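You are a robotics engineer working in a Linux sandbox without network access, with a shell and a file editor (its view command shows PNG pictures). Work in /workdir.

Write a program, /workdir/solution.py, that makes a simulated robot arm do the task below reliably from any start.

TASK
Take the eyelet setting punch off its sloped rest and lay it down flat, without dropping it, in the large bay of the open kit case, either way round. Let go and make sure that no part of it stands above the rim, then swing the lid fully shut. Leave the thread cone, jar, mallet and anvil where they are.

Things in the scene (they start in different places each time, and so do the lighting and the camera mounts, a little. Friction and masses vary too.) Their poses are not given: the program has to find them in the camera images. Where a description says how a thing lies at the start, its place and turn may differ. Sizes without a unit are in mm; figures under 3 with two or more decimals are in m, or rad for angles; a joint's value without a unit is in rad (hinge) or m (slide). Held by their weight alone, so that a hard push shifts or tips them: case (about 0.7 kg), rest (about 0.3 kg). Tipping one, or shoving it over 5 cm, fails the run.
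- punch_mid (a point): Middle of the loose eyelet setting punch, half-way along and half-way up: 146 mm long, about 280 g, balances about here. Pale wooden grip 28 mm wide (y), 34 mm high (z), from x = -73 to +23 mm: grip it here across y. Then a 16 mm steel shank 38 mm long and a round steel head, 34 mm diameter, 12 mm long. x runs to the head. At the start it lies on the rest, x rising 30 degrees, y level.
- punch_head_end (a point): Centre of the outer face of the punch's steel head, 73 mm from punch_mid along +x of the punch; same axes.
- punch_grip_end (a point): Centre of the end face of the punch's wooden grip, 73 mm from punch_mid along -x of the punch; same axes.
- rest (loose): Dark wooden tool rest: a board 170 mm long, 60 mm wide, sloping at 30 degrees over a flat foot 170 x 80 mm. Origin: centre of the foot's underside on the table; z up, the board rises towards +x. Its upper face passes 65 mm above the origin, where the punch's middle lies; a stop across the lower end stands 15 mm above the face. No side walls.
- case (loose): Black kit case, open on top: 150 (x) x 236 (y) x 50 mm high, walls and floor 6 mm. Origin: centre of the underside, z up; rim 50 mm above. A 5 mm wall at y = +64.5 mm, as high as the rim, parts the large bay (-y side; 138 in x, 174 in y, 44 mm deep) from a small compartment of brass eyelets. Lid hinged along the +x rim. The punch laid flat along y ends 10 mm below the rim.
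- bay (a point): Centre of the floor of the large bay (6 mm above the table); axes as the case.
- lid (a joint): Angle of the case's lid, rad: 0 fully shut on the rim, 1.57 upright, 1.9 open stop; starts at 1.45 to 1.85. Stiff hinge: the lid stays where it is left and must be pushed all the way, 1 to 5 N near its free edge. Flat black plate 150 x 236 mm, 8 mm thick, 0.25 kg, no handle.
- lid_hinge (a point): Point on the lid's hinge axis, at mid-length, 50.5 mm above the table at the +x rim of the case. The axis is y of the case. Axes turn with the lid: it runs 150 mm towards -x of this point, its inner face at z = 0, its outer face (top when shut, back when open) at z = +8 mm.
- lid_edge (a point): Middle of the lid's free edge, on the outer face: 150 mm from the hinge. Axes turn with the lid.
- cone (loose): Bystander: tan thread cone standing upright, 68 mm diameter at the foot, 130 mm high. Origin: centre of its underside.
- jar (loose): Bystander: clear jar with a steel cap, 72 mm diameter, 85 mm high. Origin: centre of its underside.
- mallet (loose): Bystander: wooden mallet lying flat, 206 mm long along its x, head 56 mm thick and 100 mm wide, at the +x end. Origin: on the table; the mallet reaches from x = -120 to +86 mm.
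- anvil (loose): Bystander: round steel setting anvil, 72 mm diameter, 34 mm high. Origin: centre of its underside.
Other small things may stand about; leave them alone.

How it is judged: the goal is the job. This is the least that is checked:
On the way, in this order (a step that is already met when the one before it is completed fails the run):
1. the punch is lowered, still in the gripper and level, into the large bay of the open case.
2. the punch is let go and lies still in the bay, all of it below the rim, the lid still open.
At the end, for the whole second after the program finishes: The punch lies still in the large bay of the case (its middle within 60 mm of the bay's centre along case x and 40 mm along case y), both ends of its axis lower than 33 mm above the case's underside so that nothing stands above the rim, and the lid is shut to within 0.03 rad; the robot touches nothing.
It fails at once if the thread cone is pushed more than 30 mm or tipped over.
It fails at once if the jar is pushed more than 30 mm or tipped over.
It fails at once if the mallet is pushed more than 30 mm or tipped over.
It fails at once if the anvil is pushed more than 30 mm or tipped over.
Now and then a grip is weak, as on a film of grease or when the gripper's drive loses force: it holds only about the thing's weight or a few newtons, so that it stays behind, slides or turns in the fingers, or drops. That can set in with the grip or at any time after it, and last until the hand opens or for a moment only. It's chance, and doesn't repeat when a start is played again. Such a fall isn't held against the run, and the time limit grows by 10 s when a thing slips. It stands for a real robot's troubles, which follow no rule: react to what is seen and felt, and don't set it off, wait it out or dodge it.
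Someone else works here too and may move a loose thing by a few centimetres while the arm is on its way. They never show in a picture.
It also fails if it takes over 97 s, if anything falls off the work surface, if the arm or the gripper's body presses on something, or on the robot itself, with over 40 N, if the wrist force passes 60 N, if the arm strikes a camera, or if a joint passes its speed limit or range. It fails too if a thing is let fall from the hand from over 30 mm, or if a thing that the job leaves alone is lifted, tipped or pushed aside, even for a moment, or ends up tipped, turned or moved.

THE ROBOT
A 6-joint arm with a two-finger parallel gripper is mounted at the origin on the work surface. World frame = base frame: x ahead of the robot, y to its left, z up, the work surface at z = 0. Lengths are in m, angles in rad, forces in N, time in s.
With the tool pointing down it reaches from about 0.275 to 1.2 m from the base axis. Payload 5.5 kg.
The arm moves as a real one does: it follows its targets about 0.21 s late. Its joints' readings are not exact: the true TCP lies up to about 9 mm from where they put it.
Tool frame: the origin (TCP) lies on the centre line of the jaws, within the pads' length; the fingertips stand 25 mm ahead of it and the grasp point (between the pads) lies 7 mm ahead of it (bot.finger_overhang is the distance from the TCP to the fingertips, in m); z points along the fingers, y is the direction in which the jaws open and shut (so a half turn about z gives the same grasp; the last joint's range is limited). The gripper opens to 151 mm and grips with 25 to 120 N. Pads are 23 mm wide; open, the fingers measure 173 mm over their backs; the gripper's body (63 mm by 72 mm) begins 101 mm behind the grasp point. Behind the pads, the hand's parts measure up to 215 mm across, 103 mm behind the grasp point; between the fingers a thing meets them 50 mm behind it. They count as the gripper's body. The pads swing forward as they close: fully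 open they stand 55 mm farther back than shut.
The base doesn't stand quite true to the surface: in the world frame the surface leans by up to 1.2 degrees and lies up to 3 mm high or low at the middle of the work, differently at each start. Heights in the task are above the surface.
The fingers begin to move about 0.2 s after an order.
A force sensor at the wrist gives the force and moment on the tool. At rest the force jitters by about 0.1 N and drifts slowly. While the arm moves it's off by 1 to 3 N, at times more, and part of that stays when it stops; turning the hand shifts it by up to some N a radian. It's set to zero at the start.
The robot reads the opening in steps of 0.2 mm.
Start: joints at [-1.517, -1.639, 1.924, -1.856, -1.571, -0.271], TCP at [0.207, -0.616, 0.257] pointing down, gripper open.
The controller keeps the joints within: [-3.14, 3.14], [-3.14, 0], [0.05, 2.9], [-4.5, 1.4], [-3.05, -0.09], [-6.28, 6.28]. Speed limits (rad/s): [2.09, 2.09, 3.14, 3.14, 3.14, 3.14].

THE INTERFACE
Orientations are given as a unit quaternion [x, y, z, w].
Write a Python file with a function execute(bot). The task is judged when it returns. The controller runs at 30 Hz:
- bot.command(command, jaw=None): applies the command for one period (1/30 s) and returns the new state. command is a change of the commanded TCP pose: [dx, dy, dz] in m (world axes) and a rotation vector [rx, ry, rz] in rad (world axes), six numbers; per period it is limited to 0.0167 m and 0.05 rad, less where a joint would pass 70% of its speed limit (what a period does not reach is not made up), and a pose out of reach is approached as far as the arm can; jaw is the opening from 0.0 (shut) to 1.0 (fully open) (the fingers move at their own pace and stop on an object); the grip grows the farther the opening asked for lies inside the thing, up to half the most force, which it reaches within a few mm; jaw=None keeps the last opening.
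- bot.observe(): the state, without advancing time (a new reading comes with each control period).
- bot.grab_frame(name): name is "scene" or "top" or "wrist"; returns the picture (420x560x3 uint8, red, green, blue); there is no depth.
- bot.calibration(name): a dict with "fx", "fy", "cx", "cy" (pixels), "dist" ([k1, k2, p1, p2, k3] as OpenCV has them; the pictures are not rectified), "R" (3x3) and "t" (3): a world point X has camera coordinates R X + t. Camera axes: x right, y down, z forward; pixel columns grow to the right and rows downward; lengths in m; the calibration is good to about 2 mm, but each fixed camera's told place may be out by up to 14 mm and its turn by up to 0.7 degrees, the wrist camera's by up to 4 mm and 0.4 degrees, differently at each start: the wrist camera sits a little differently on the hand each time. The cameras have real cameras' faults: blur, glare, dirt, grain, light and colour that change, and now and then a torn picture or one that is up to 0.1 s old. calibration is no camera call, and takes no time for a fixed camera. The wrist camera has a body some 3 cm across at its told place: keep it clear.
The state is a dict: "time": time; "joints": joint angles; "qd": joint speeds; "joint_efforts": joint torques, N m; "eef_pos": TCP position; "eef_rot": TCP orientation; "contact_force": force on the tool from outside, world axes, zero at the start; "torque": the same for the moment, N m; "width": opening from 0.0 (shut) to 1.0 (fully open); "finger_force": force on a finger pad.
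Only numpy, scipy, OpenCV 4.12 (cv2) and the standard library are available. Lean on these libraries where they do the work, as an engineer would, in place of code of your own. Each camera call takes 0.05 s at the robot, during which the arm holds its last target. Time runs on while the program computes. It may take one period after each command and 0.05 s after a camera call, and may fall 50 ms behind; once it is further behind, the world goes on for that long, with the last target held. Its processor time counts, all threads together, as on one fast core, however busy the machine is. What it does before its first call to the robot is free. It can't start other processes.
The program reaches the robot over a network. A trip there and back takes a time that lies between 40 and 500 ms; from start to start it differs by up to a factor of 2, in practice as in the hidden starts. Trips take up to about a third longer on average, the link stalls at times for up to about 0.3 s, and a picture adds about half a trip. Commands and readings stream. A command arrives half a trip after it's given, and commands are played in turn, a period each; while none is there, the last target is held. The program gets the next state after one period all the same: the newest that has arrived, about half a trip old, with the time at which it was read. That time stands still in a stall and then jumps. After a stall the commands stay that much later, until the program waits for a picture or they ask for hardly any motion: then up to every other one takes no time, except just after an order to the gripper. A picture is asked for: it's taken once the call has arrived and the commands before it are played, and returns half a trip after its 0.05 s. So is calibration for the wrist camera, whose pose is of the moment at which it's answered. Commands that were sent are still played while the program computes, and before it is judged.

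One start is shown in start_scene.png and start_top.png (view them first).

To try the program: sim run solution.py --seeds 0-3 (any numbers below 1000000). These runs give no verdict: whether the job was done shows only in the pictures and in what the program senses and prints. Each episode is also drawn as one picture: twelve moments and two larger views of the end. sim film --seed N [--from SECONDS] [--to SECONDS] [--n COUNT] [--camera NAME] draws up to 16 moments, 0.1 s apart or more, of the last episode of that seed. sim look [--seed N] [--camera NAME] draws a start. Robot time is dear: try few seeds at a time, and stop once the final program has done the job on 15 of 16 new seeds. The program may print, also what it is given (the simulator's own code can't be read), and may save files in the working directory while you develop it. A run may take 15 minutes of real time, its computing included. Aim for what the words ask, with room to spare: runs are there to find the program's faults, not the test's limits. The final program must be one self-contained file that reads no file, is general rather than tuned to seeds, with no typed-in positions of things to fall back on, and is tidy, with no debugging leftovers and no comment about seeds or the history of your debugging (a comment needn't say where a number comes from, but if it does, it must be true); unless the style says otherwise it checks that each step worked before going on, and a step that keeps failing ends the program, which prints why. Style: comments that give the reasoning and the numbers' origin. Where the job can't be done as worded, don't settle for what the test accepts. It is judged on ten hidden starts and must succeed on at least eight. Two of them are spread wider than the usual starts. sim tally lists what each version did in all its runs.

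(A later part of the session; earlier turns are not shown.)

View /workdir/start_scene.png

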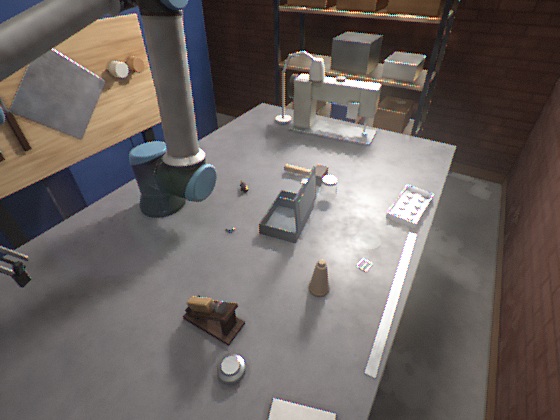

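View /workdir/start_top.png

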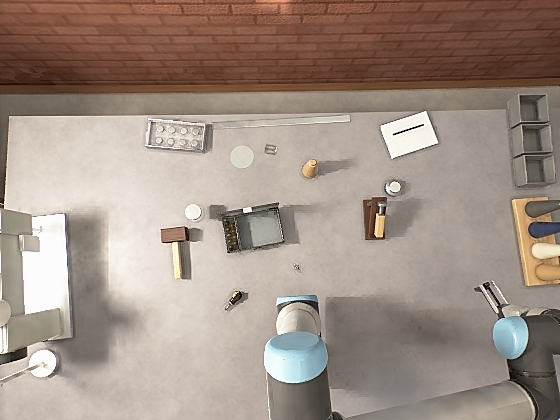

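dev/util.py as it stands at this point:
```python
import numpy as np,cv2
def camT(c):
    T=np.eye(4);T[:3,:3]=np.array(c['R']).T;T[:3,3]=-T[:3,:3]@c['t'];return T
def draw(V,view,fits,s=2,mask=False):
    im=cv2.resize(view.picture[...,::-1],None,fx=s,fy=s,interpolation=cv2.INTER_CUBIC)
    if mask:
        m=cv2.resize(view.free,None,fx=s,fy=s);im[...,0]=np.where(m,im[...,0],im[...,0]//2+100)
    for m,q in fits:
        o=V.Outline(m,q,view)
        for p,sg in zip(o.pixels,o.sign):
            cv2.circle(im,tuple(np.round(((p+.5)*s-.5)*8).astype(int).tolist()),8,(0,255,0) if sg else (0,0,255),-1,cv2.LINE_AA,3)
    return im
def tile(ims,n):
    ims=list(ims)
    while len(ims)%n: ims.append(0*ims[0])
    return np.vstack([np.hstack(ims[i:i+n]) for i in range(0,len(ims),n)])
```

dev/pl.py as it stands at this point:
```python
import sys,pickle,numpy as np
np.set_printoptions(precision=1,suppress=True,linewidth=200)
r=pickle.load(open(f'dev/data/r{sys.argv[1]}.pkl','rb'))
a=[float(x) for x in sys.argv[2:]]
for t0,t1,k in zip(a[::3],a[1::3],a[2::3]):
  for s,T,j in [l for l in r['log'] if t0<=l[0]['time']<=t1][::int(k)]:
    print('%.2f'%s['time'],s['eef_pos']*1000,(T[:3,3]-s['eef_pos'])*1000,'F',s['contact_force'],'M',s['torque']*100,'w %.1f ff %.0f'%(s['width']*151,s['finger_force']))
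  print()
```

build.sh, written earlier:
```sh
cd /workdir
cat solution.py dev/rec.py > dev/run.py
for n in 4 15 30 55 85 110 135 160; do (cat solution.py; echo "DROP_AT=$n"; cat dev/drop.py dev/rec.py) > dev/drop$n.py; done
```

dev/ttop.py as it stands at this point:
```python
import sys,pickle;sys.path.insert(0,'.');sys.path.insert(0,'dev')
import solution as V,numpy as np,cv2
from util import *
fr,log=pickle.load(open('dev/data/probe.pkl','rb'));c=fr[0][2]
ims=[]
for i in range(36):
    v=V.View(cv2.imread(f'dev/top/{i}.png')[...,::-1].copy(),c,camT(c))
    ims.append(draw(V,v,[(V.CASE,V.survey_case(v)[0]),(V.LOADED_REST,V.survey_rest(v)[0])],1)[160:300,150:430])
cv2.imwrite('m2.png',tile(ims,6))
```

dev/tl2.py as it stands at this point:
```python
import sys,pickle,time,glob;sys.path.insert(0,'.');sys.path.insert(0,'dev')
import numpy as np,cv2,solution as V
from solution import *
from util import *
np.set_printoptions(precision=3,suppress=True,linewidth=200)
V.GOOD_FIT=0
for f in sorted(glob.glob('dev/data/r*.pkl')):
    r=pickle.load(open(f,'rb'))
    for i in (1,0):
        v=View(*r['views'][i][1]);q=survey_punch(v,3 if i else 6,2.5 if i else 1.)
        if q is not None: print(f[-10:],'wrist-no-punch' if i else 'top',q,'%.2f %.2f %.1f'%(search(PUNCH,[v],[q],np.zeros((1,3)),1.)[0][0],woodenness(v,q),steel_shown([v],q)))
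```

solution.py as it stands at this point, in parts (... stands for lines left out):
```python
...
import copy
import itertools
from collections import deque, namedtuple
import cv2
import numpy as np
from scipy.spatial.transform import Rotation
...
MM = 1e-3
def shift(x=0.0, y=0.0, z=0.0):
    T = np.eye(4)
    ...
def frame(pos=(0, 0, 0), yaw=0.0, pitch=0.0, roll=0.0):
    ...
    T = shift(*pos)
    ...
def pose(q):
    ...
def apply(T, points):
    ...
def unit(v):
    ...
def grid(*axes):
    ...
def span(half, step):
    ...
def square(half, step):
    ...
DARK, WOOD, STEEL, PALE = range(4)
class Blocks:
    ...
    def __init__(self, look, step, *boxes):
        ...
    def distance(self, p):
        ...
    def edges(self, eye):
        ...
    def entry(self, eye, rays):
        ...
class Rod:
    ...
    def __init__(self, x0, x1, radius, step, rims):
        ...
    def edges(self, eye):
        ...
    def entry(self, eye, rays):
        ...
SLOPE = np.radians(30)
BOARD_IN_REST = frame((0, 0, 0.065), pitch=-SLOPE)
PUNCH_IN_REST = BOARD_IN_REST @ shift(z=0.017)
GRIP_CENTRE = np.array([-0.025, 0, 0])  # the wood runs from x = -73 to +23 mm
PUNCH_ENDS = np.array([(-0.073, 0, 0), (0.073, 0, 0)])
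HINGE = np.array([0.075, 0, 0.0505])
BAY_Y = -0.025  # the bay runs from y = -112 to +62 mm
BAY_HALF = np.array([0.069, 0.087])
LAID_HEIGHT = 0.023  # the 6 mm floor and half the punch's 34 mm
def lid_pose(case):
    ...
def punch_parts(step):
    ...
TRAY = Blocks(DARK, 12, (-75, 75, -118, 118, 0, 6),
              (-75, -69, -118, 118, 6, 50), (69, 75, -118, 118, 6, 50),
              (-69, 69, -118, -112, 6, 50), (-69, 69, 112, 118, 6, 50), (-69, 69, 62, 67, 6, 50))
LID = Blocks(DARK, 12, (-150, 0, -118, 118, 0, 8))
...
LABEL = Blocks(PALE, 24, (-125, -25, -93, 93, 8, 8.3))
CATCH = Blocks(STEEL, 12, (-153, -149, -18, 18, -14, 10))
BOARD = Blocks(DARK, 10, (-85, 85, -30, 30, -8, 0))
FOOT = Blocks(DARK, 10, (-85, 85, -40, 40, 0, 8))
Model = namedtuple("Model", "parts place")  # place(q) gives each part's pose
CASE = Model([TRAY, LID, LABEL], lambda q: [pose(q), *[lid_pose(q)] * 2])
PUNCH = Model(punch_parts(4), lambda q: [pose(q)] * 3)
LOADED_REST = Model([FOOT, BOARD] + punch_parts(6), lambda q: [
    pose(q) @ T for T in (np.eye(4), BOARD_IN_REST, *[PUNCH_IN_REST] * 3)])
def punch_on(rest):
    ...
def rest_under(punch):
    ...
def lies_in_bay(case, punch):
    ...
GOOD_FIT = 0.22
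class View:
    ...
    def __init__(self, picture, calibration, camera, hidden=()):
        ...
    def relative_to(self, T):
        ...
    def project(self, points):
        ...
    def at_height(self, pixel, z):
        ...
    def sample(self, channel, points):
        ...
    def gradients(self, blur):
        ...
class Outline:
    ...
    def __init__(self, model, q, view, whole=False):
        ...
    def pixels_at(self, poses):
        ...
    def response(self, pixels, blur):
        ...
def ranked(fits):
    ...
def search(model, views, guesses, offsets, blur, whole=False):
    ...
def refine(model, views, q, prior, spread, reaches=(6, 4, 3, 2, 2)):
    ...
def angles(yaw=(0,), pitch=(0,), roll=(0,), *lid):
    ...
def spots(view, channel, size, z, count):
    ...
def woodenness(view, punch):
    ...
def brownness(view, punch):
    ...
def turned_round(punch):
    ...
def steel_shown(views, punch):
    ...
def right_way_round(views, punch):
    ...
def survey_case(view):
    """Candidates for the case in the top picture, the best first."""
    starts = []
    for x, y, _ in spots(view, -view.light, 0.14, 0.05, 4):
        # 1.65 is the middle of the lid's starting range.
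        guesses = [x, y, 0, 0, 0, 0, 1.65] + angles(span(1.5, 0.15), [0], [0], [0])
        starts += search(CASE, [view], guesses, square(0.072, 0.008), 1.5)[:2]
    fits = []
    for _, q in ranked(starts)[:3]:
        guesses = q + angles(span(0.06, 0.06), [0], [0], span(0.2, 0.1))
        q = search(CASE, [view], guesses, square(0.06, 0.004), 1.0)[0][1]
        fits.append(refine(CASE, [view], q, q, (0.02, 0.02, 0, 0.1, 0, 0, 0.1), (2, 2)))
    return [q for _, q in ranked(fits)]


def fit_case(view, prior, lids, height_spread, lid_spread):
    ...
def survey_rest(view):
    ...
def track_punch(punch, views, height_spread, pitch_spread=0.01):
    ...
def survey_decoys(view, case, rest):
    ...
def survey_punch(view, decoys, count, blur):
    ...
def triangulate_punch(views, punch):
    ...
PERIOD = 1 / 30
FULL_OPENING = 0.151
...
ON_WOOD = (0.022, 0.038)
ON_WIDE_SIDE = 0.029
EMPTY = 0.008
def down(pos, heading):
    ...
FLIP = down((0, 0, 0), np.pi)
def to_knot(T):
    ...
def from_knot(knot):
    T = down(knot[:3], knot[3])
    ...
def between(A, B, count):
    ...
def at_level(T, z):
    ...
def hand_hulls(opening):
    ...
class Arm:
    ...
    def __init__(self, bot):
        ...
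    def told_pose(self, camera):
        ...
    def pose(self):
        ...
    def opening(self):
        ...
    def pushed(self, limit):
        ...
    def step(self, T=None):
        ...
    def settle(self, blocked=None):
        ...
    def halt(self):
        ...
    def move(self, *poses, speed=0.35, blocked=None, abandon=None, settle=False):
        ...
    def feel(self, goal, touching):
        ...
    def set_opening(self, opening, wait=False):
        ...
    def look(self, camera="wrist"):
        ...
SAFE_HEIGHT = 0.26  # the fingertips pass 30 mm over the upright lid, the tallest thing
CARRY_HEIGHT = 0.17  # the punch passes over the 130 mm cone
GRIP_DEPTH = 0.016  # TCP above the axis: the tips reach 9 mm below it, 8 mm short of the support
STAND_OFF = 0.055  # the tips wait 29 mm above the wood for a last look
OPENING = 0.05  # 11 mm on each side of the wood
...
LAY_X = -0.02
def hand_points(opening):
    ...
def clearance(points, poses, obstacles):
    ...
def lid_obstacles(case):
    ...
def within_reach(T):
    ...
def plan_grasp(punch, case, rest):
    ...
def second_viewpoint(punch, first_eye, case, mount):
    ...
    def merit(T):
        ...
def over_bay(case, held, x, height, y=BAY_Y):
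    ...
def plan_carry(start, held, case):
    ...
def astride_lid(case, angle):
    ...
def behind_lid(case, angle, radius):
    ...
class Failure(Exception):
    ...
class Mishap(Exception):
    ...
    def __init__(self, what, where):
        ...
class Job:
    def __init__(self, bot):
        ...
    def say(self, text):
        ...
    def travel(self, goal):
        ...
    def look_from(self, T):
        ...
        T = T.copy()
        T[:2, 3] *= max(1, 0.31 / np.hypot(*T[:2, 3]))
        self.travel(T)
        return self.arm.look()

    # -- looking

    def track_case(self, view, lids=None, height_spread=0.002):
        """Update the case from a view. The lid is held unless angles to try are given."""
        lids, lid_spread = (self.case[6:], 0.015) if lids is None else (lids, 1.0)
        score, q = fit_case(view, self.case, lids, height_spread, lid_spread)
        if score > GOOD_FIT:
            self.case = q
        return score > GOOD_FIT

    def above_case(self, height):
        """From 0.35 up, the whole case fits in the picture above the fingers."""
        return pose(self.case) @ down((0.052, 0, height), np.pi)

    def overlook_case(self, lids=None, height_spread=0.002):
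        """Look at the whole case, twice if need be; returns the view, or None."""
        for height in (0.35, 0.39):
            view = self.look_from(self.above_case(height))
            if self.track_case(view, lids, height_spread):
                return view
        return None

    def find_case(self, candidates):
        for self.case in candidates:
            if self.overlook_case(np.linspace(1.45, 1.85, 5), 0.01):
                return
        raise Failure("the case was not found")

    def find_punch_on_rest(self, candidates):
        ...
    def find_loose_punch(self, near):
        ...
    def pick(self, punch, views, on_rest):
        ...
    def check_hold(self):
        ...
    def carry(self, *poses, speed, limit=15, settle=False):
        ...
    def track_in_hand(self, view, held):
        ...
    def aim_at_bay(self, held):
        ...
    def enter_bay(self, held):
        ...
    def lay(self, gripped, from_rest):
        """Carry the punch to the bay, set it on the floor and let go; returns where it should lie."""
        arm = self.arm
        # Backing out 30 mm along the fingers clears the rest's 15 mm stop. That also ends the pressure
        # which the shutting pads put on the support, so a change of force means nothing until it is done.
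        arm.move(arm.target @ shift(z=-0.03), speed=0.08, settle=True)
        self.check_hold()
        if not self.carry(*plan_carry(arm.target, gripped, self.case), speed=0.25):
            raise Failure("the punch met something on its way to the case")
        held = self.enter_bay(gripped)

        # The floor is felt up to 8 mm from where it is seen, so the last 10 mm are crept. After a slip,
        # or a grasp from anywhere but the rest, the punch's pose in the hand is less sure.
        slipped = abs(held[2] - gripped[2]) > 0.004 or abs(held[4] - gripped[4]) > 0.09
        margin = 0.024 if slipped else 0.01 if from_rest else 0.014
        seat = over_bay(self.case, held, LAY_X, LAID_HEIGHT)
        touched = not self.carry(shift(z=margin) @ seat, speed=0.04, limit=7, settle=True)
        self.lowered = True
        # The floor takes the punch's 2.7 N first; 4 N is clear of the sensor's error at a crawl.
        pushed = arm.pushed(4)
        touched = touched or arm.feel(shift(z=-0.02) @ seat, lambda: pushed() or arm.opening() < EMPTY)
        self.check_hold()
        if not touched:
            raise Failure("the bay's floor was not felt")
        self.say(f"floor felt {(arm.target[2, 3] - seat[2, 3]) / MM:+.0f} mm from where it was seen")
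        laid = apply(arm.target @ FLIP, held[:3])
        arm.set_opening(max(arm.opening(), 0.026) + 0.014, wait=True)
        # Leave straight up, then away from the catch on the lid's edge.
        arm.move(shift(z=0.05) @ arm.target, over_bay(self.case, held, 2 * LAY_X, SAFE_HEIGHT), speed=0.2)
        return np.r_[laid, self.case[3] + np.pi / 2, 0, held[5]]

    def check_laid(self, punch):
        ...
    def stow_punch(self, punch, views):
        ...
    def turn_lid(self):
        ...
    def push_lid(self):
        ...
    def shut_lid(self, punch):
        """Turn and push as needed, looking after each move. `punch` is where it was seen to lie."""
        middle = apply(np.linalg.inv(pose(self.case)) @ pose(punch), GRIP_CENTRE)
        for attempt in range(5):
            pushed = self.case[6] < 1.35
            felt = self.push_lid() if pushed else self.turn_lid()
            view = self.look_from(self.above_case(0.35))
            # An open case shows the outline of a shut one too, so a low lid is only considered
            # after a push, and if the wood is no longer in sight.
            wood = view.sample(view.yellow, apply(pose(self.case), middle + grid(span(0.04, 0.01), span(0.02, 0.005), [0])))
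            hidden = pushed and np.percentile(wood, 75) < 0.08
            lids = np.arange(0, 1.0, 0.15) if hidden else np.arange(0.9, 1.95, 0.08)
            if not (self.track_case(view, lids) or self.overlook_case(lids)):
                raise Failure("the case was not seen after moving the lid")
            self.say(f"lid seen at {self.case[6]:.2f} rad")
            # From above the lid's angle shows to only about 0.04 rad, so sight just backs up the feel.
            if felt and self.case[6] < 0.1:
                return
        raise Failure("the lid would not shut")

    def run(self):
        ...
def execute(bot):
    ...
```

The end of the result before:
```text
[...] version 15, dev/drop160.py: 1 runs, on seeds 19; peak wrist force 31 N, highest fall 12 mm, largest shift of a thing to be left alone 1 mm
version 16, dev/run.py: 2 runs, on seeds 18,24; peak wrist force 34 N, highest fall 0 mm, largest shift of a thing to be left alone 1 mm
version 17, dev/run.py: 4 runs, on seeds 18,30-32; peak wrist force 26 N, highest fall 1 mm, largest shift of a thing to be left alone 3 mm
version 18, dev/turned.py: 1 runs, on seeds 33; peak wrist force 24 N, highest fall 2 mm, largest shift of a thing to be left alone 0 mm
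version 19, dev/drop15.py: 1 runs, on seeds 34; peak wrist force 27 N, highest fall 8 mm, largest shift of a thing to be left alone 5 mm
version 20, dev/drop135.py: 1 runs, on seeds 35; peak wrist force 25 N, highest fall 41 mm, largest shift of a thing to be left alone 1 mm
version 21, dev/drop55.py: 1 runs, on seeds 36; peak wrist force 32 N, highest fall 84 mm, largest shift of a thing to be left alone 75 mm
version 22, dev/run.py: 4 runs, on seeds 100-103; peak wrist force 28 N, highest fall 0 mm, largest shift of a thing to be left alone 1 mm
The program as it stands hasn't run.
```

```bash
cd /workdir && mkdir -p dev/top2 && for i in $(seq 0 47); do p=$(sim look --seed $((300+i)) --camera top | sed 's/picture: //'); cp $p dev/top2/$i.png; done
cat > dev/ttop.py <<'E'
import sys,pickle;sys.path.insert(0,'.');sys.path.insert(0,'dev')
import solution as V,numpy as np,cv2
from util import *
fr,log=pickle.load(open('dev/data/probe.pkl','rb'));c=fr[0][2]
ims=[];sc=[]
for i in range(48):
    v=V.View(cv2.imread(f'dev/top2/{i}.png')[...,::-1].copy(),c,camT(c))
    r=V.survey_rest(v);sc.append(round(float(r[0][0]),2))
    im=draw(V,v,[(V.CASE,V.survey_case(v)[0]),(V.LOADED_REST,r[0][1])],1)[160:300,150:430].copy()
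    cv2.putText(im,'%d %.2f'%(i,sc[-1]),(3,135),0,.45,(255,0,0),1);ims.append(im)
print(sc)
cv2.imwrite('m2.png',tile(ims,6))
E
OMP_NUM_THREADS=1 python3 dev/ttop.py
```

View /workdir/m2.png

```text
[0.9, 0.81, 0.82, 0.82, 0.82, 0.81, 0.82, 0.84, 0.83, 0.81, 0.81, 0.86, 0.89, 0.71, 0.91, 0.81, 0.82, 0.83, 0.75, 0.86, 0.82, 0.78, 0.82, 0.84, 0.83, 0.83, 0.87, 0.83, 0.84, 0.82, 0.81, 0.85, 0.86, 0.85, 0.85, 0.81, 0.83, 0.65, 0.86, 0.77, 0.74, 0.88, 0.7, 0.79, 0.69, 0.81, 0.73, 0.75]
```

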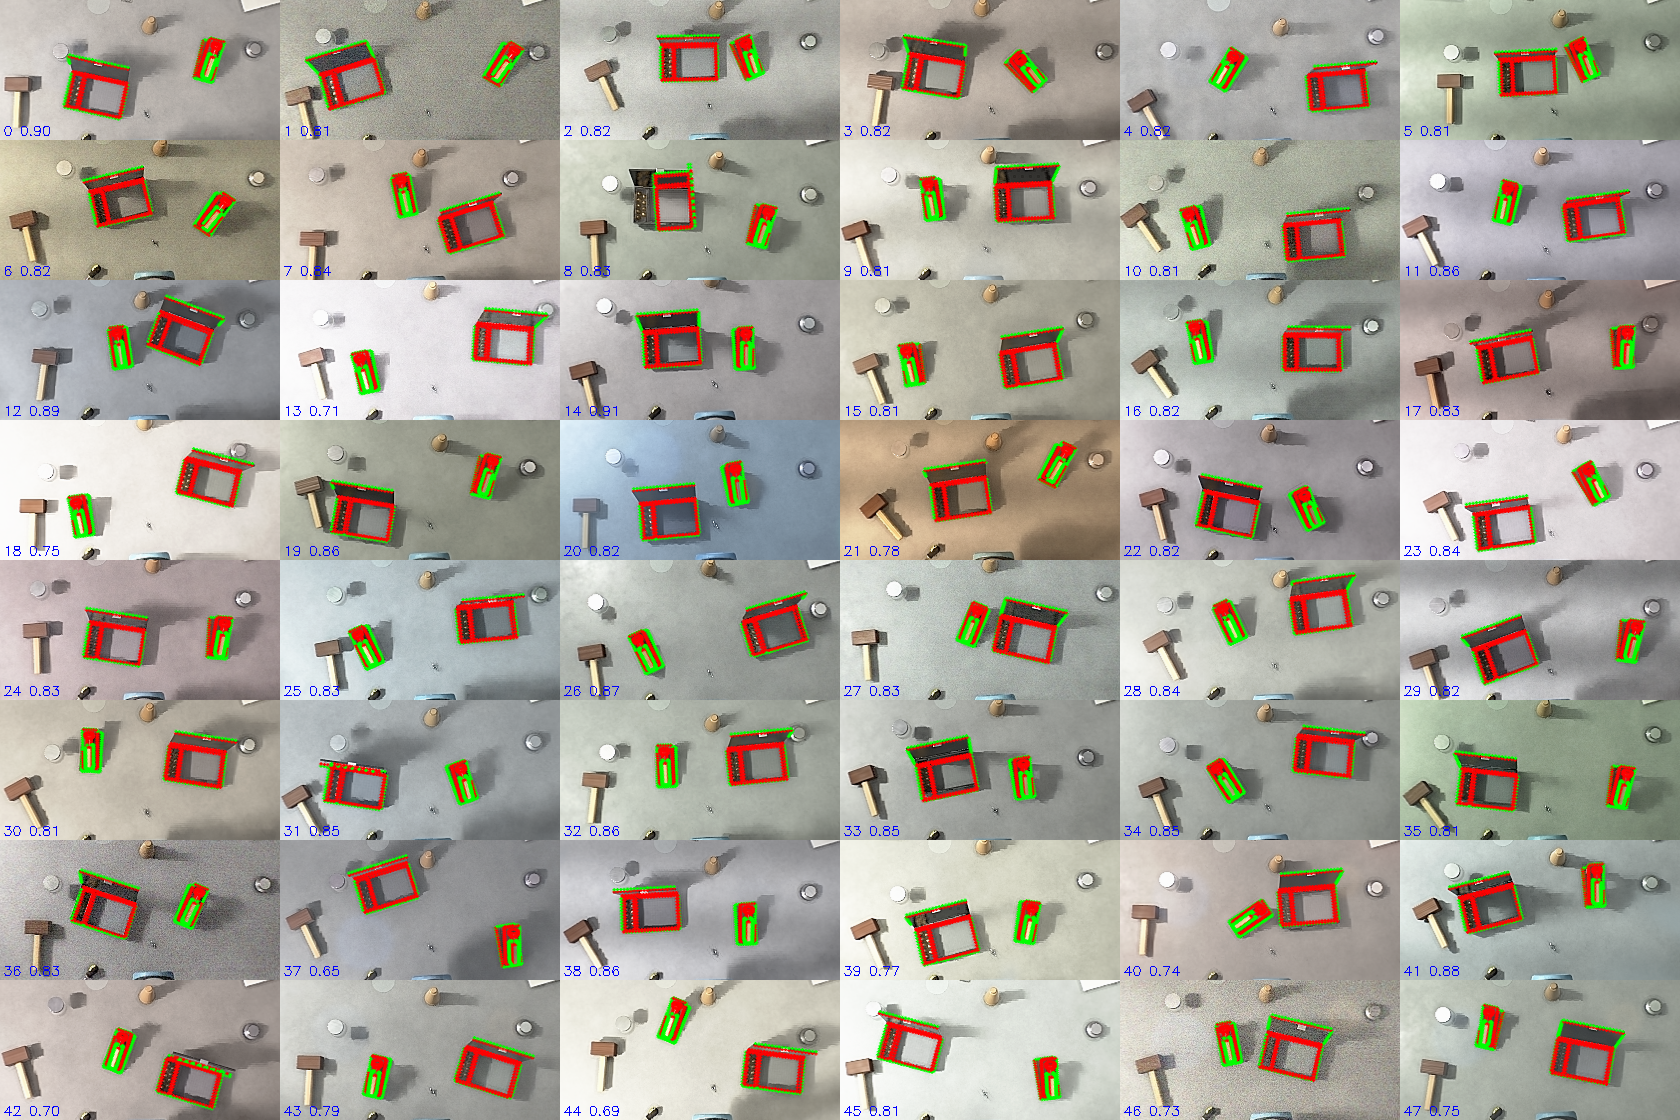

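```bash
cd /workdir && python3 - <<'E'
s=open('solution.py').read()
def rep(a,b):
    global s
    assert s.count(a)==1,(s.count(a),a); s=s.replace(a,b)
rep('''        # 1.65 is the middle of the lid's starting range.
        guesses = [x, y, 0, 0, 0, 0, 1.65] + angles(span(1.5, 0.15), [0], [0], [0])
        starts += search(CASE, [view], guesses, square(0.072, 0.008), 1.5)[:2]
''','''        # The darkest spot may be anywhere on the tray or, when the floor shines, on the lid behind it.
        # 1.65 is the middle of the lid's starting range.
        guesses = [(x - 0.04 * np.cos(a), y - 0.04 * np.sin(a), 0, a, 0, 0, 1.65) for a in span(1.5, 0.15)]
        starts += search(CASE, [view], guesses, square(0.104, 0.008), 1.5)[:2]
''')
open('solution.py','w').write(s)
E
cat > dev/d3.py <<'E'
import sys,pickle,glob,time;sys.path.insert(0,'.');sys.path.insert(0,'dev')
import numpy as np,cv2,solution as V
from util import *
np.set_printoptions(precision=2,suppress=True,linewidth=200)
fr,log=pickle.load(open('dev/data/probe.pkl','rb'));c=fr[0][2]
rk=V.ranked;last=[]
def ranked(f):
    r=rk(f);last[:]=r;return r
V.ranked=ranked
out=[];ts=[]
for d,n in(('top',36),('top2',48)):
  for i in range(n):
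    v=V.View(cv2.imread(f'dev/{d}/{i}.png')[...,::-1].copy(),c,camT(c))
    t=time.process_time();q=V.survey_case(v)[0];ts.append(time.process_time()-t)
    out.append((round(float(last[0][0]),2),d,i,q[[0,1,3,6]]))
print(np.mean(ts),max(ts))
for o in sorted(out,key=lambda o:o[0])[:10]:print(o)
print([o for o in out if abs(o[3][2])>.6 or o[1:3]==('top2',8)])
for f in sorted(glob.glob('dev/data/r*.pkl')):
    r=pickle.load(open(f,'rb'));q=V.survey_case(V.View(*r['views'][0][1]))[0];w=V.View(*r['views'][1][1])
    s,p=V.fit_case(w,q,np.linspace(1.45,1.85,5),.01,1.)
    bad=[]
    for dq in ((.03,0,0,1.57,0,0,0),(0.03,0,0,-1.57,0,0,0),(0.1,0,0,0,0,0,0),(0,0.1,0,0,0,0,0)):
        s2,p2=V.fit_case(w,p+dq,np.linspace(1.45,1.85,5),.01,1.);bad.append(s2 if np.abs(p2-p)[:4].max()>.01 else 0)
    print(f[9:],'%.2f'%s,(p-q)[[0,1,2,3,6]]*[1e3,1e3,1e3,1,1],np.array(bad))
E
OMP_NUM_THREADS=1 python3 dev/d3.py
```

```text
1.6149830469047615 1.9597031970000014
(0.32, 'top', 14, array([0.47, 0.13, 0.24, 1.44]))
(0.35, 'top', 9, array([0.42, 0.34, 0.16, 1.55]))
(0.35, 'top', 13, array([ 0.44,  0.12, -0.15,  1.47]))
(0.35, 'top2', 20, array([0.4 , 0.17, 0.1 , 1.83]))
(0.36, 'top', 25, array([ 0.43, -0.23, -0.06,  1.57]))
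(0.37, 'top2', 6, array([0.53, 0.12, 0.22, 1.83]))
(0.37, 'top2', 46, array([ 0.5 , -0.08, -0.25,  1.75]))
(0.38, 'top', 22, array([0.42, 0.16, 0.1 , 1.67]))
(0.39, 'top', 5, array([ 0.43,  0.12, -0.14,  1.63]))
(0.39, 'top', 16, array([ 0.55,  0.18, -0.1 ,  1.53]))
[(0.41, 'top2', 8, array([ 0.54,  0.2 , -0.06,  1.84]))]
r126786.pkl 0.53 [ 25.38 -14.93  -1.84  -0.01  -0.05] [0.27 0.28 0.21 0.3 ]
r143492.pkl 0.46 [-5.34 -1.12  0.62  0.03 -0.04] [0.24 0.21 0.18 0.25]
r186330.pkl 0.48 [ 28.32 -21.88   5.29  -0.03  -0.16] [0.21 0.22 0.17 0.24]
r223677.pkl 0.47 [ 6.81  2.81  4.97  0.01 -0.05] [0.23 0.22 0.15 0.28]
r238458.pkl 0.54 [ 17.07 -13.78   6.98  -0.02  -0.01] [0.25 0.24 0.21 0.29]
r286932.pkl 0.48 [  8.1  -10.04   0.26  -0.    -0.02] [0.26 0.26 0.29 0.26]
r287121.pkl 0.52 [14.7  -7.35  6.11  0.02 -0.03] [0.23 0.23 0.24 0.26]
r288016.pkl 0.52 [16.   -8.23  3.64  0.02 -0.07] [0.23 0.25 0.24 0.27]
r294104.pkl 0.46 [  8.85 -10.59   3.91  -0.    -0.03] [0.25 0.24 0.24 0.28]
r307019.pkl 0.46 [-11.43  -1.45   2.46  -0.01   0.01] [0.29 0.22 0.25 0.26]
r324671.pkl 0.53 [10.88 10.88  5.42 -0.02 -0.04] [0.23 0.22 0.19 0.29]
r38545.pkl 0.46 [ 35.54 -12.25  -2.64   0.02  -0.21] [0.2  0.24 0.21 0.18]
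r420974.pkl 0.55 [ 18.55 -17.42   6.18  -0.01  -0.02] [0.24 0.28 0.22 0.29]
r438574.pkl 0.42 [13.92  2.99  2.06  0.   -0.03] [0.22 0.22 0.22 0.2 ]
r535068.pkl 0.46 [12.97 -8.37 -0.37  0.   -0.03] [0.21 0.19 0.21 0.2 ]
r540147.pkl 0.47 [22.05 16.28  4.12 -0.03 -0.05] [0.21 0.21 0.2  0.26]
r574378.pkl 0.50 [ 10.4  -20.74   8.08  -0.    -0.03] [0.28 0.24 0.23 0.3 ]
r587311.pkl 0.44 [18.65 15.52  4.57 -0.02 -0.02] [0.22 0.25 0.2  0.23]
r646081.pkl 0.46 [-9.98 -2.52  3.49  0.    0.  ] [0.29 0.22 0.26 0.23]
r716704.pkl 0.47 [19.45  0.38 -1.23 -0.   -0.08] [0.22 0.22 0.24 0.24]
r810956.pkl 0.40 [29.41  3.26  1.92 -0.02  0.01] [0.18 0.2  0.19 0.2 ]
r846843.pkl 0.40 [ 9.2  -5.86  5.86 -0.01 -0.05] [0.18 0.17 0.17 0.27]
r847175.pkl 0.53 [28.91 -6.46  5.96 -0.   -0.03] [0.24 0.26 0.18 0.3 ]
r928144.pkl 0.44 [-2.05 -7.82 -0.93 -0.03 -0.02] [0.2  0.19 0.16 0.24]
r96369.pkl 0.54 [19.23  6.51  5.46 -0.   -0.05] [0.23 0.25 0.23 0.28]
r965321.pkl 0.46 [-10.27 -11.    -4.4   -0.    -0.  ] [0.21 0.22 0.17 0.23]
```

```bash
cd /workdir && python3 - <<'E'
s=open('solution.py').read()
def rep(a,b):
    global s
    assert s.count(a)==1,(s.count(a),a); s=s.replace(a,b)
rep('''        for self.case in candidates:
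            if self.overlook_case(np.linspace(1.45, 1.85, 5), 0.01):
                return
        raise Failure("the case was not found")
''','''        """Seen whole, the case scores 0.4 or more and false fits up to 0.3. In doubt the best one is taken."""
        fits = []
        for self.case in candidates:
            view = self.look_from(self.above_case(0.35))
            fits.append(fit_case(view, self.case, np.linspace(1.45, 1.85, 5), 0.01, 1.0))
            if fits[-1][0] > 0.34:
                break
        if not fits or ranked(fits)[0][0] < GOOD_FIT:
            raise Failure("the case was not found")
        self.case = ranked(fits)[0][1]
''')
rep('''    def track_case(self, view, lids=None, height_spread=0.002):''','''    def track_case(self, view, lids=None):''')
rep('''fit_case(view, self.case, lids, height_spread, lid_spread)''','''fit_case(view, self.case, lids, 0.002, lid_spread)''')
rep('''    def overlook_case(self, lids=None, height_spread=0.002):''','''    def overlook_case(self, lids=None):''')
rep('''self.track_case(view, lids, height_spread)''','''self.track_case(view, lids)''')
rep("The floor is felt up to 8 mm from where it is seen, so the last 10 mm are crept.","The floor is felt up to about 9 mm from where it is seen, so the last 10 mm are crept.")
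rep("shows to only about 0.04 rad","shows to only about 0.06 rad")
open('solution.py','w').write(s)
E
sh dev/build.sh; sim run dev/run.py --seeds 103 & sim run dev/drop55.py --seeds 36; wait
```

```text
seed 103: ran (56.34 s, 5.58 s of it while the program computed)
  peaks (forces smoothed over 0.04 s; joint_speed as a share of its limit): {'wrist_N': 24.64, 'joint_speed': 0.45}; upsets: ['case was moved 18 mm at 19.7 s']
  printed:
     16.6 s  punch gripped, opening 26 mm
     28.2 s  floor felt +1 mm from where it was seen
     32.9 s  the punch lies flat in the bay
     44.0 s  lid seen at 1.08 rad
     51.6 s  lid stopped +5 mm from where the rim was seen
     54.5 s  lid seen at 0.01 rad
     54.5 s  the lid is shut
    REC /workdir/dev/data/r38545.pkl
seed 103 drawn, picture: /workdir/pics/film_36_103.png
1 run
seed 36: ran (80.93 s, 6.23 s of it while the program computed)
  peaks (forces smoothed over 0.04 s; joint_speed as a share of its limit): {'wrist_N': 26.45, 'joint_speed': 0.51}
  printed:
     16.2 s  punch gripped, opening 26 mm
       DROP 17.8417 [0.404 0.271 0.145]
     18.8 s  the punch slipped out of the fingers
     30.3 s  punch gripped, opening 32 mm
     41.1 s  floor felt +4 mm from where it was seen
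     46.0 s  the punch lies flat in the bay
     57.4 s  lid seen at 1.08 rad
     62.8 s  lid stopped +10 mm from where the rim was seen
     65.7 s  lid seen at 0.04 rad
     69.5 s  lid stopped +9 mm from where the rim was seen
     72.3 s  lid seen at 0.03 rad
     76.1 s  lid stopped +9 mm from where the rim was seen
     79.0 s  lid seen at 0.03 rad
     79.0 s  the lid is shut
    REC /workdir/dev/data/r716704.pkl
seed 36 drawn, picture: /workdir/pics/film_35_36.png
1 run
```

View /workdir/pics/film_35_36.png

```bash
cd /workdir && sim tally | tail -3; python3 dev/fits.py 716704 | tail -40; python3 dev/pl.py 716704 60 63.2 3; cat dev/fits.py
```

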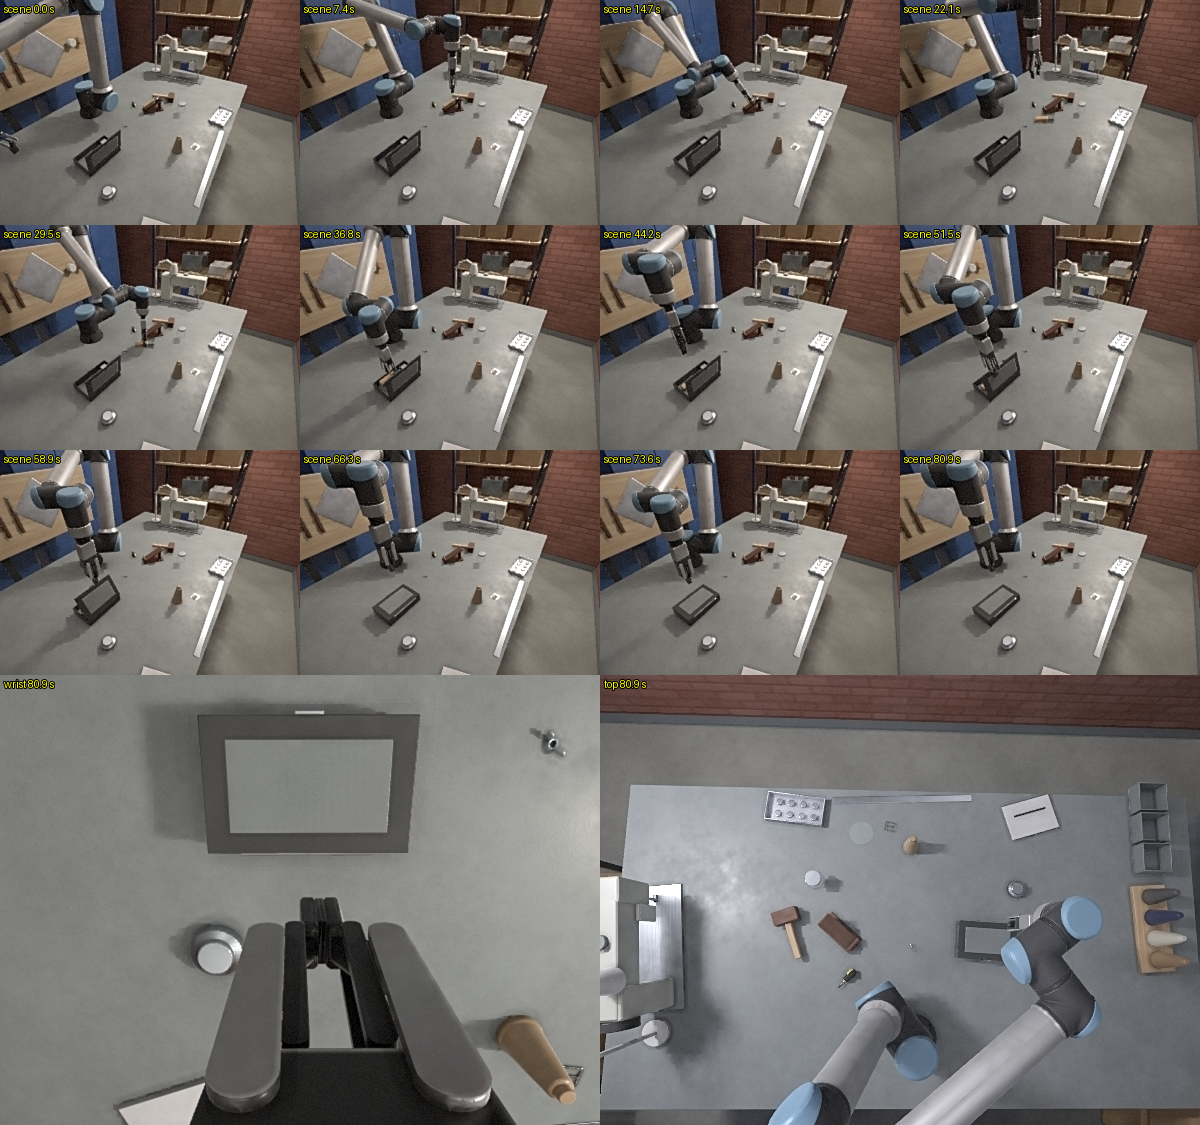

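```text
version 23, dev/run.py: 1 runs, on seeds 103; peak wrist force 25 N, highest fall 0 mm, largest shift of a thing to be left alone 1 mm
version 24, dev/drop55.py: 1 runs, on seeds 36; peak wrist force 26 N, highest fall 76 mm, largest shift of a thing to be left alone 2 mm
The program as it stands hasn't run.
716704
0.3 ('LOADED_REST', 1) 0.52 [0.413 0.292 0.    0.853 0.    0.   ]
0.3 ('CASE', 1) 0.46 [ 0.379 -0.298  0.    -0.063  0.     0.     1.827]
5.1 ('CASE', 1) 0.46 [ 0.398 -0.298 -0.001 -0.063  0.     0.     1.75 ]
8.3 ('PUNCH', 1) 0.54 [ 0.419  0.295  0.079  0.856 -0.522  0.002]
9.9 ('PUNCH', 1) 0.56 [ 0.418  0.294  0.082  0.856 -0.521  0.002]
9.9 ('PUNCH', 2) 0.58 [ 0.419  0.294  0.08   0.857 -0.518  0.004]
12.2 ('PUNCH', 1) 0.50 [ 0.422  0.294  0.082  0.857 -0.519  0.004]
12.2 ('PUNCH', 3) 0.50 [ 0.419  0.294  0.083  0.855 -0.521  0.008]
22.0 ('PUNCH', 1) 0.50 [0.424 0.14  0.095 0.589 0.179 0.   ]
24.0 ('PUNCH', 2) 0.60 [ 0.445  0.15   0.015  0.582 -0.084  1.584]
26.5 ('PUNCH', 1) 0.49 [ 0.444  0.149  0.016  0.588 -0.022  1.571]
26.5 ('PUNCH', 3) 0.58 [ 0.444  0.149  0.016  0.588 -0.023  1.573]
35.3 ('CASE', 1) 0.39 [ 0.397 -0.296 -0.001 -0.089  0.     0.     1.75 ]
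35.3 ('PUNCH', 1) 0.47 [-0.002  0.002 -0.016  0.004 -0.024  1.571]
35.3 ('PUNCH', 1) 0.46 [-0.002  0.001 -0.015  0.004 -0.04   1.571]
35.3 ('PUNCH', 1) 0.47 [-0.002  0.001 -0.014  0.003 -0.05   1.571]
35.3 ('PUNCH', 1) 0.40 [ 0.001  0.002 -0.02   0.009  0.05   1.571]
35.3 ('PUNCH', 1) 0.39 [-0.001  0.001 -0.012  0.008 -0.32   1.571]
35.3 ('PUNCH', 1) 0.41 [ 0.     0.002 -0.018  0.005 -0.025  1.571]
35.3 ('PUNCH', 1) 0.44 [-0.001  0.002 -0.018  0.01   0.086  1.571]
37.5 ('PUNCH', 1) 0.46 [-0.001  0.001 -0.017  0.001 -0.015  1.571]
37.5 ('PUNCH', 1) 0.46 [ 0.001  0.002 -0.019  0.001 -0.021  1.571]
37.5 ('PUNCH', 1) 0.44 [ 0.002  0.002 -0.021  0.003  0.032  1.571]
37.5 ('PUNCH', 1) 0.46 [-0.001  0.001 -0.016  0.001 -0.023  1.571]
37.5 ('PUNCH', 1) 0.46 [ 0.     0.002 -0.018  0.    -0.041  1.571]
37.5 ('PUNCH', 1) 0.42 [ 0.     0.002 -0.018  0.005 -0.092  1.571]
37.5 ('PUNCH', 1) 0.40 [ 0.005  0.002 -0.026  0.004  0.186  1.571]
46.0 ('CASE', 1) 0.46 [ 0.398 -0.298 -0.001 -0.063  0.     0.     1.749]
46.0 ('PUNCH', 1) 0.62 [ 0.378 -0.317  0.025  1.489 -0.012  1.57 ]
57.4 ('CASE', 1) 0.47 [ 0.394 -0.295  0.    -0.068  0.     0.     1.08 ]
65.7 ('CASE', 1) 0.58 [ 0.395 -0.295  0.001 -0.065  0.     0.     0.036]
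72.3 ('CASE', 1) 0.57 [ 0.395 -0.296  0.001 -0.062  0.     0.     0.028]
79.0 ('CASE', 1) 0.56 [ 0.396 -0.297  0.001 -0.062  0.     0.     0.029]
60.02 [ 429.9 -297.8  191.4] [-20.8   1.5 -18.1] F [0.  0.5 3.3] M [  6.1 -40.7  -0.7] w 0.0 ff 1
60.12 [ 424.3 -297.5  187.2] [-20.4   1.6 -20.1] F [-0.3  1.   3.1] M [  0.5 -22.3  -1.1] w 0.0 ff 1
60.23 [ 417.4 -297.1  181.3] [-18.2   1.5 -20.6] F [-0.7  1.2  2.7] M [ -1.8 -12.   -0.4] w 0.0 ff 1
60.33 [ 411.7 -296.7  175.7] [-16.8   1.4 -21.7] F [-0.5  0.1  2.9] M [-4.  -4.  -0.4] w 0.0 ff 1
60.42 [ 406.8 -296.4  170.3] [-15.7   1.3 -23.3] F [-1.3  0.7  2.5] M [-4.5  3.4 -0.4] w -0.0 ff 1
60.52 [ 401.9 -296.   164. ] [-14.1   1.2 -24.3] F [-1.2  1.   2.7] M [-3.6  9.4  0.7] w -0.0 ff 1
60.63 [ 397.  -295.7  156.8] [-12.9   1.1 -24.2] F [-1.9  1.2  2.3] M [-2.2 17.9  0.5] w -0.0 ff 1
60.73 [ 393.  -295.4  149.9] [-12.6   1.1 -24.4] F [-1.4  0.6  3. ] M [-2.4 23.1  0.1] w -0.0 ff 1
60.83 [ 389.7 -295.2  143.3] [-11.5   1.  -22.6] F [-2.2  0.9  2.5] M [-4.2 27.1  0.3] w -0.0 ff 1
60.92 [ 386.  -294.9  136.2] [ -8.7   0.8 -17.7] F [-2.1  0.9  1.7] M [-13.1  30.4   0.5] w -0.0 ff 1
61.03 [ 382.3 -294.7  128.9] [ -6.5   0.7 -14.1] F [-2.3  0.1  1.1] M [-50.4   7.5   2.3] w -0.0 ff 1
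61.13 [ 379.8 -294.4  123.9] [ -5.4   0.5 -12.9] F [-0.4  0.5  0.7] M [-28.4 -39.8   0.8] w 0.0 ff 1
61.23 [ 378.1 -294.3  120.2] [ -4.9   0.5 -12.9] F [-0.1  0.5  0.9] M [-15.6 -48.3  -0.2] w 0.0 ff 1
61.32 [ 376.9 -294.2  117.1] [ -4.6   0.5 -13.7] F [0.  0.5 0.9] M [-11.8 -47.6   0.3] w 0.0 ff 1
61.41 [ 375.6 -294.1  113.7] [ -4.3   0.4 -14.2] F [-0.2  0.6  0.9] M [ -9.3 -45.6   0. ] w 0.0 ff 1
61.52 [ 374.1 -294.   109.2] [ -3.6   0.4 -13.7] F [-0.2  1.   1. ] M [ -8.5 -43.4   1. ] w 0.0 ff 1
61.63 [ 372.9 -293.9  105.1] [ -2.6   0.3 -10.4] F [-0.   0.6  1.1] M [ -8.3 -42.3   0. ] w 0.0 ff 1
61.72 [ 372.  -293.9  101.9] [-1.7  0.3 -7.2] F [-0.2  1.   0.9] M [ -8.1 -39.8  -0.4] w 0.0 ff 0
61.83 [ 371.1 -293.8   98. ] [-0.8  0.1 -3.4] F [-0.3  0.6  0.7] M [-12.4 -31.6   0.6] w 0.0 ff 0
61.93 [ 370.7 -293.7   96. ] [-0.3  0.1 -1.3] F [-0.6  0.7  0.9] M [ -7.9 -31.7   0.1] w 0.0 ff 0
62.03 [ 370.5 -293.7   95.2] [-0.2  0.1 -0.6] F [-0.2  0.9  0.9] M [ -2.5 -34.   -0.4] w 0.0 ff 0
62.12 [ 370.5 -293.7   95. ] [-0.2  0.1 -1.5] F [-0.2  0.9  1. ] M [ -1.  -36.3   0.1] w 0.0 ff 0
62.23 [ 370.4 -293.7   94.8] [-0.2  0.1 -1.6] F [-0.3  0.9  1. ] M [  0.8 -35.4  -0.6] w -0.0 ff 0
62.33 [ 370.4 -293.7   94.6] [-0.2  0.1 -1.4] F [-0.3  1.3  1.1] M [  5.3 -30.8  -0.4] w -0.0 ff 0
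62.43 [ 370.4 -293.7   94. ] [-0.2  0.1 -1.4] F [-0.3  1.2  0.9] M [ -1.8 -33.2  -0. ] w -0.0 ff 0
62.52 [ 370.4 -293.8   93.7] [-0.2  0.1 -1.6] F [-1.2  1.5  3.8] M [18.7  1.2 -1.3] w -0.0 ff 2
62.63 [ 370.4 -293.9   93.6] [-0.2  0.3 -1.5] F [-3.9  5.3 12.9] M [164.8 117.   -1.9] w 0.0 ff 6
62.73 [ 370.5 -294.1   93.5] [-0.1  0.1  0. ] F [-4.7  6.9 19.3] M [231.8 154.4  -2.1] w 0.0 ff 10
62.83 [ 370.6 -294.3   93.4] [-0.2  0.4  2.3] F [-5.3  7.9 23.9] M [274.8 175.2  -0.8] w 0.0 ff 12
62.92 [ 370.7 -294.5   93.4] [-0.3  0.5 10.8] F [-4.8  7.6 23.1] M [265.7 159.4   0.2] w 0.0 ff 11
63.02 [ 370.7 -294.2   93.7] [-0.3  0.3 22.7] F [0.7 1.8 2.7] M [ 19.1 -63.2  -0.6] w -0.0 ff 1
63.12 [ 370.3 -293.8   95.7] [ 0.1 -0.2 27.1] F [-1.2  1.3 -1.1] M [ 3.  -1.2 -0.2] w -0.0 ff 0

import sys,pickle,numpy as np
np.set_printoptions(precision=3,suppress=True,linewidth=200)
for spec in sys.argv[1:]:
    f,t0,t1=(spec.split(':')+['0','200'])[:3]
    r=pickle.load(open(f'dev/data/r{f}.pkl','rb'));print(f)
    for i,(t,a) in enumerate(r['views']):
        if not float(t0)<=t<=float(t1): continue
        d={}
        for m,vi,(s,q) in r['fits']:
            if vi[-1]==i:
                k=(m,len(vi),abs(q[0])<.1 and len(d))
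                if k not in d or s>d[k][0]: d[k]=(s,q)
        for k,(s,q) in d.items(): print('%.1f'%t,k[:2],'%.2f'%s,q)
```

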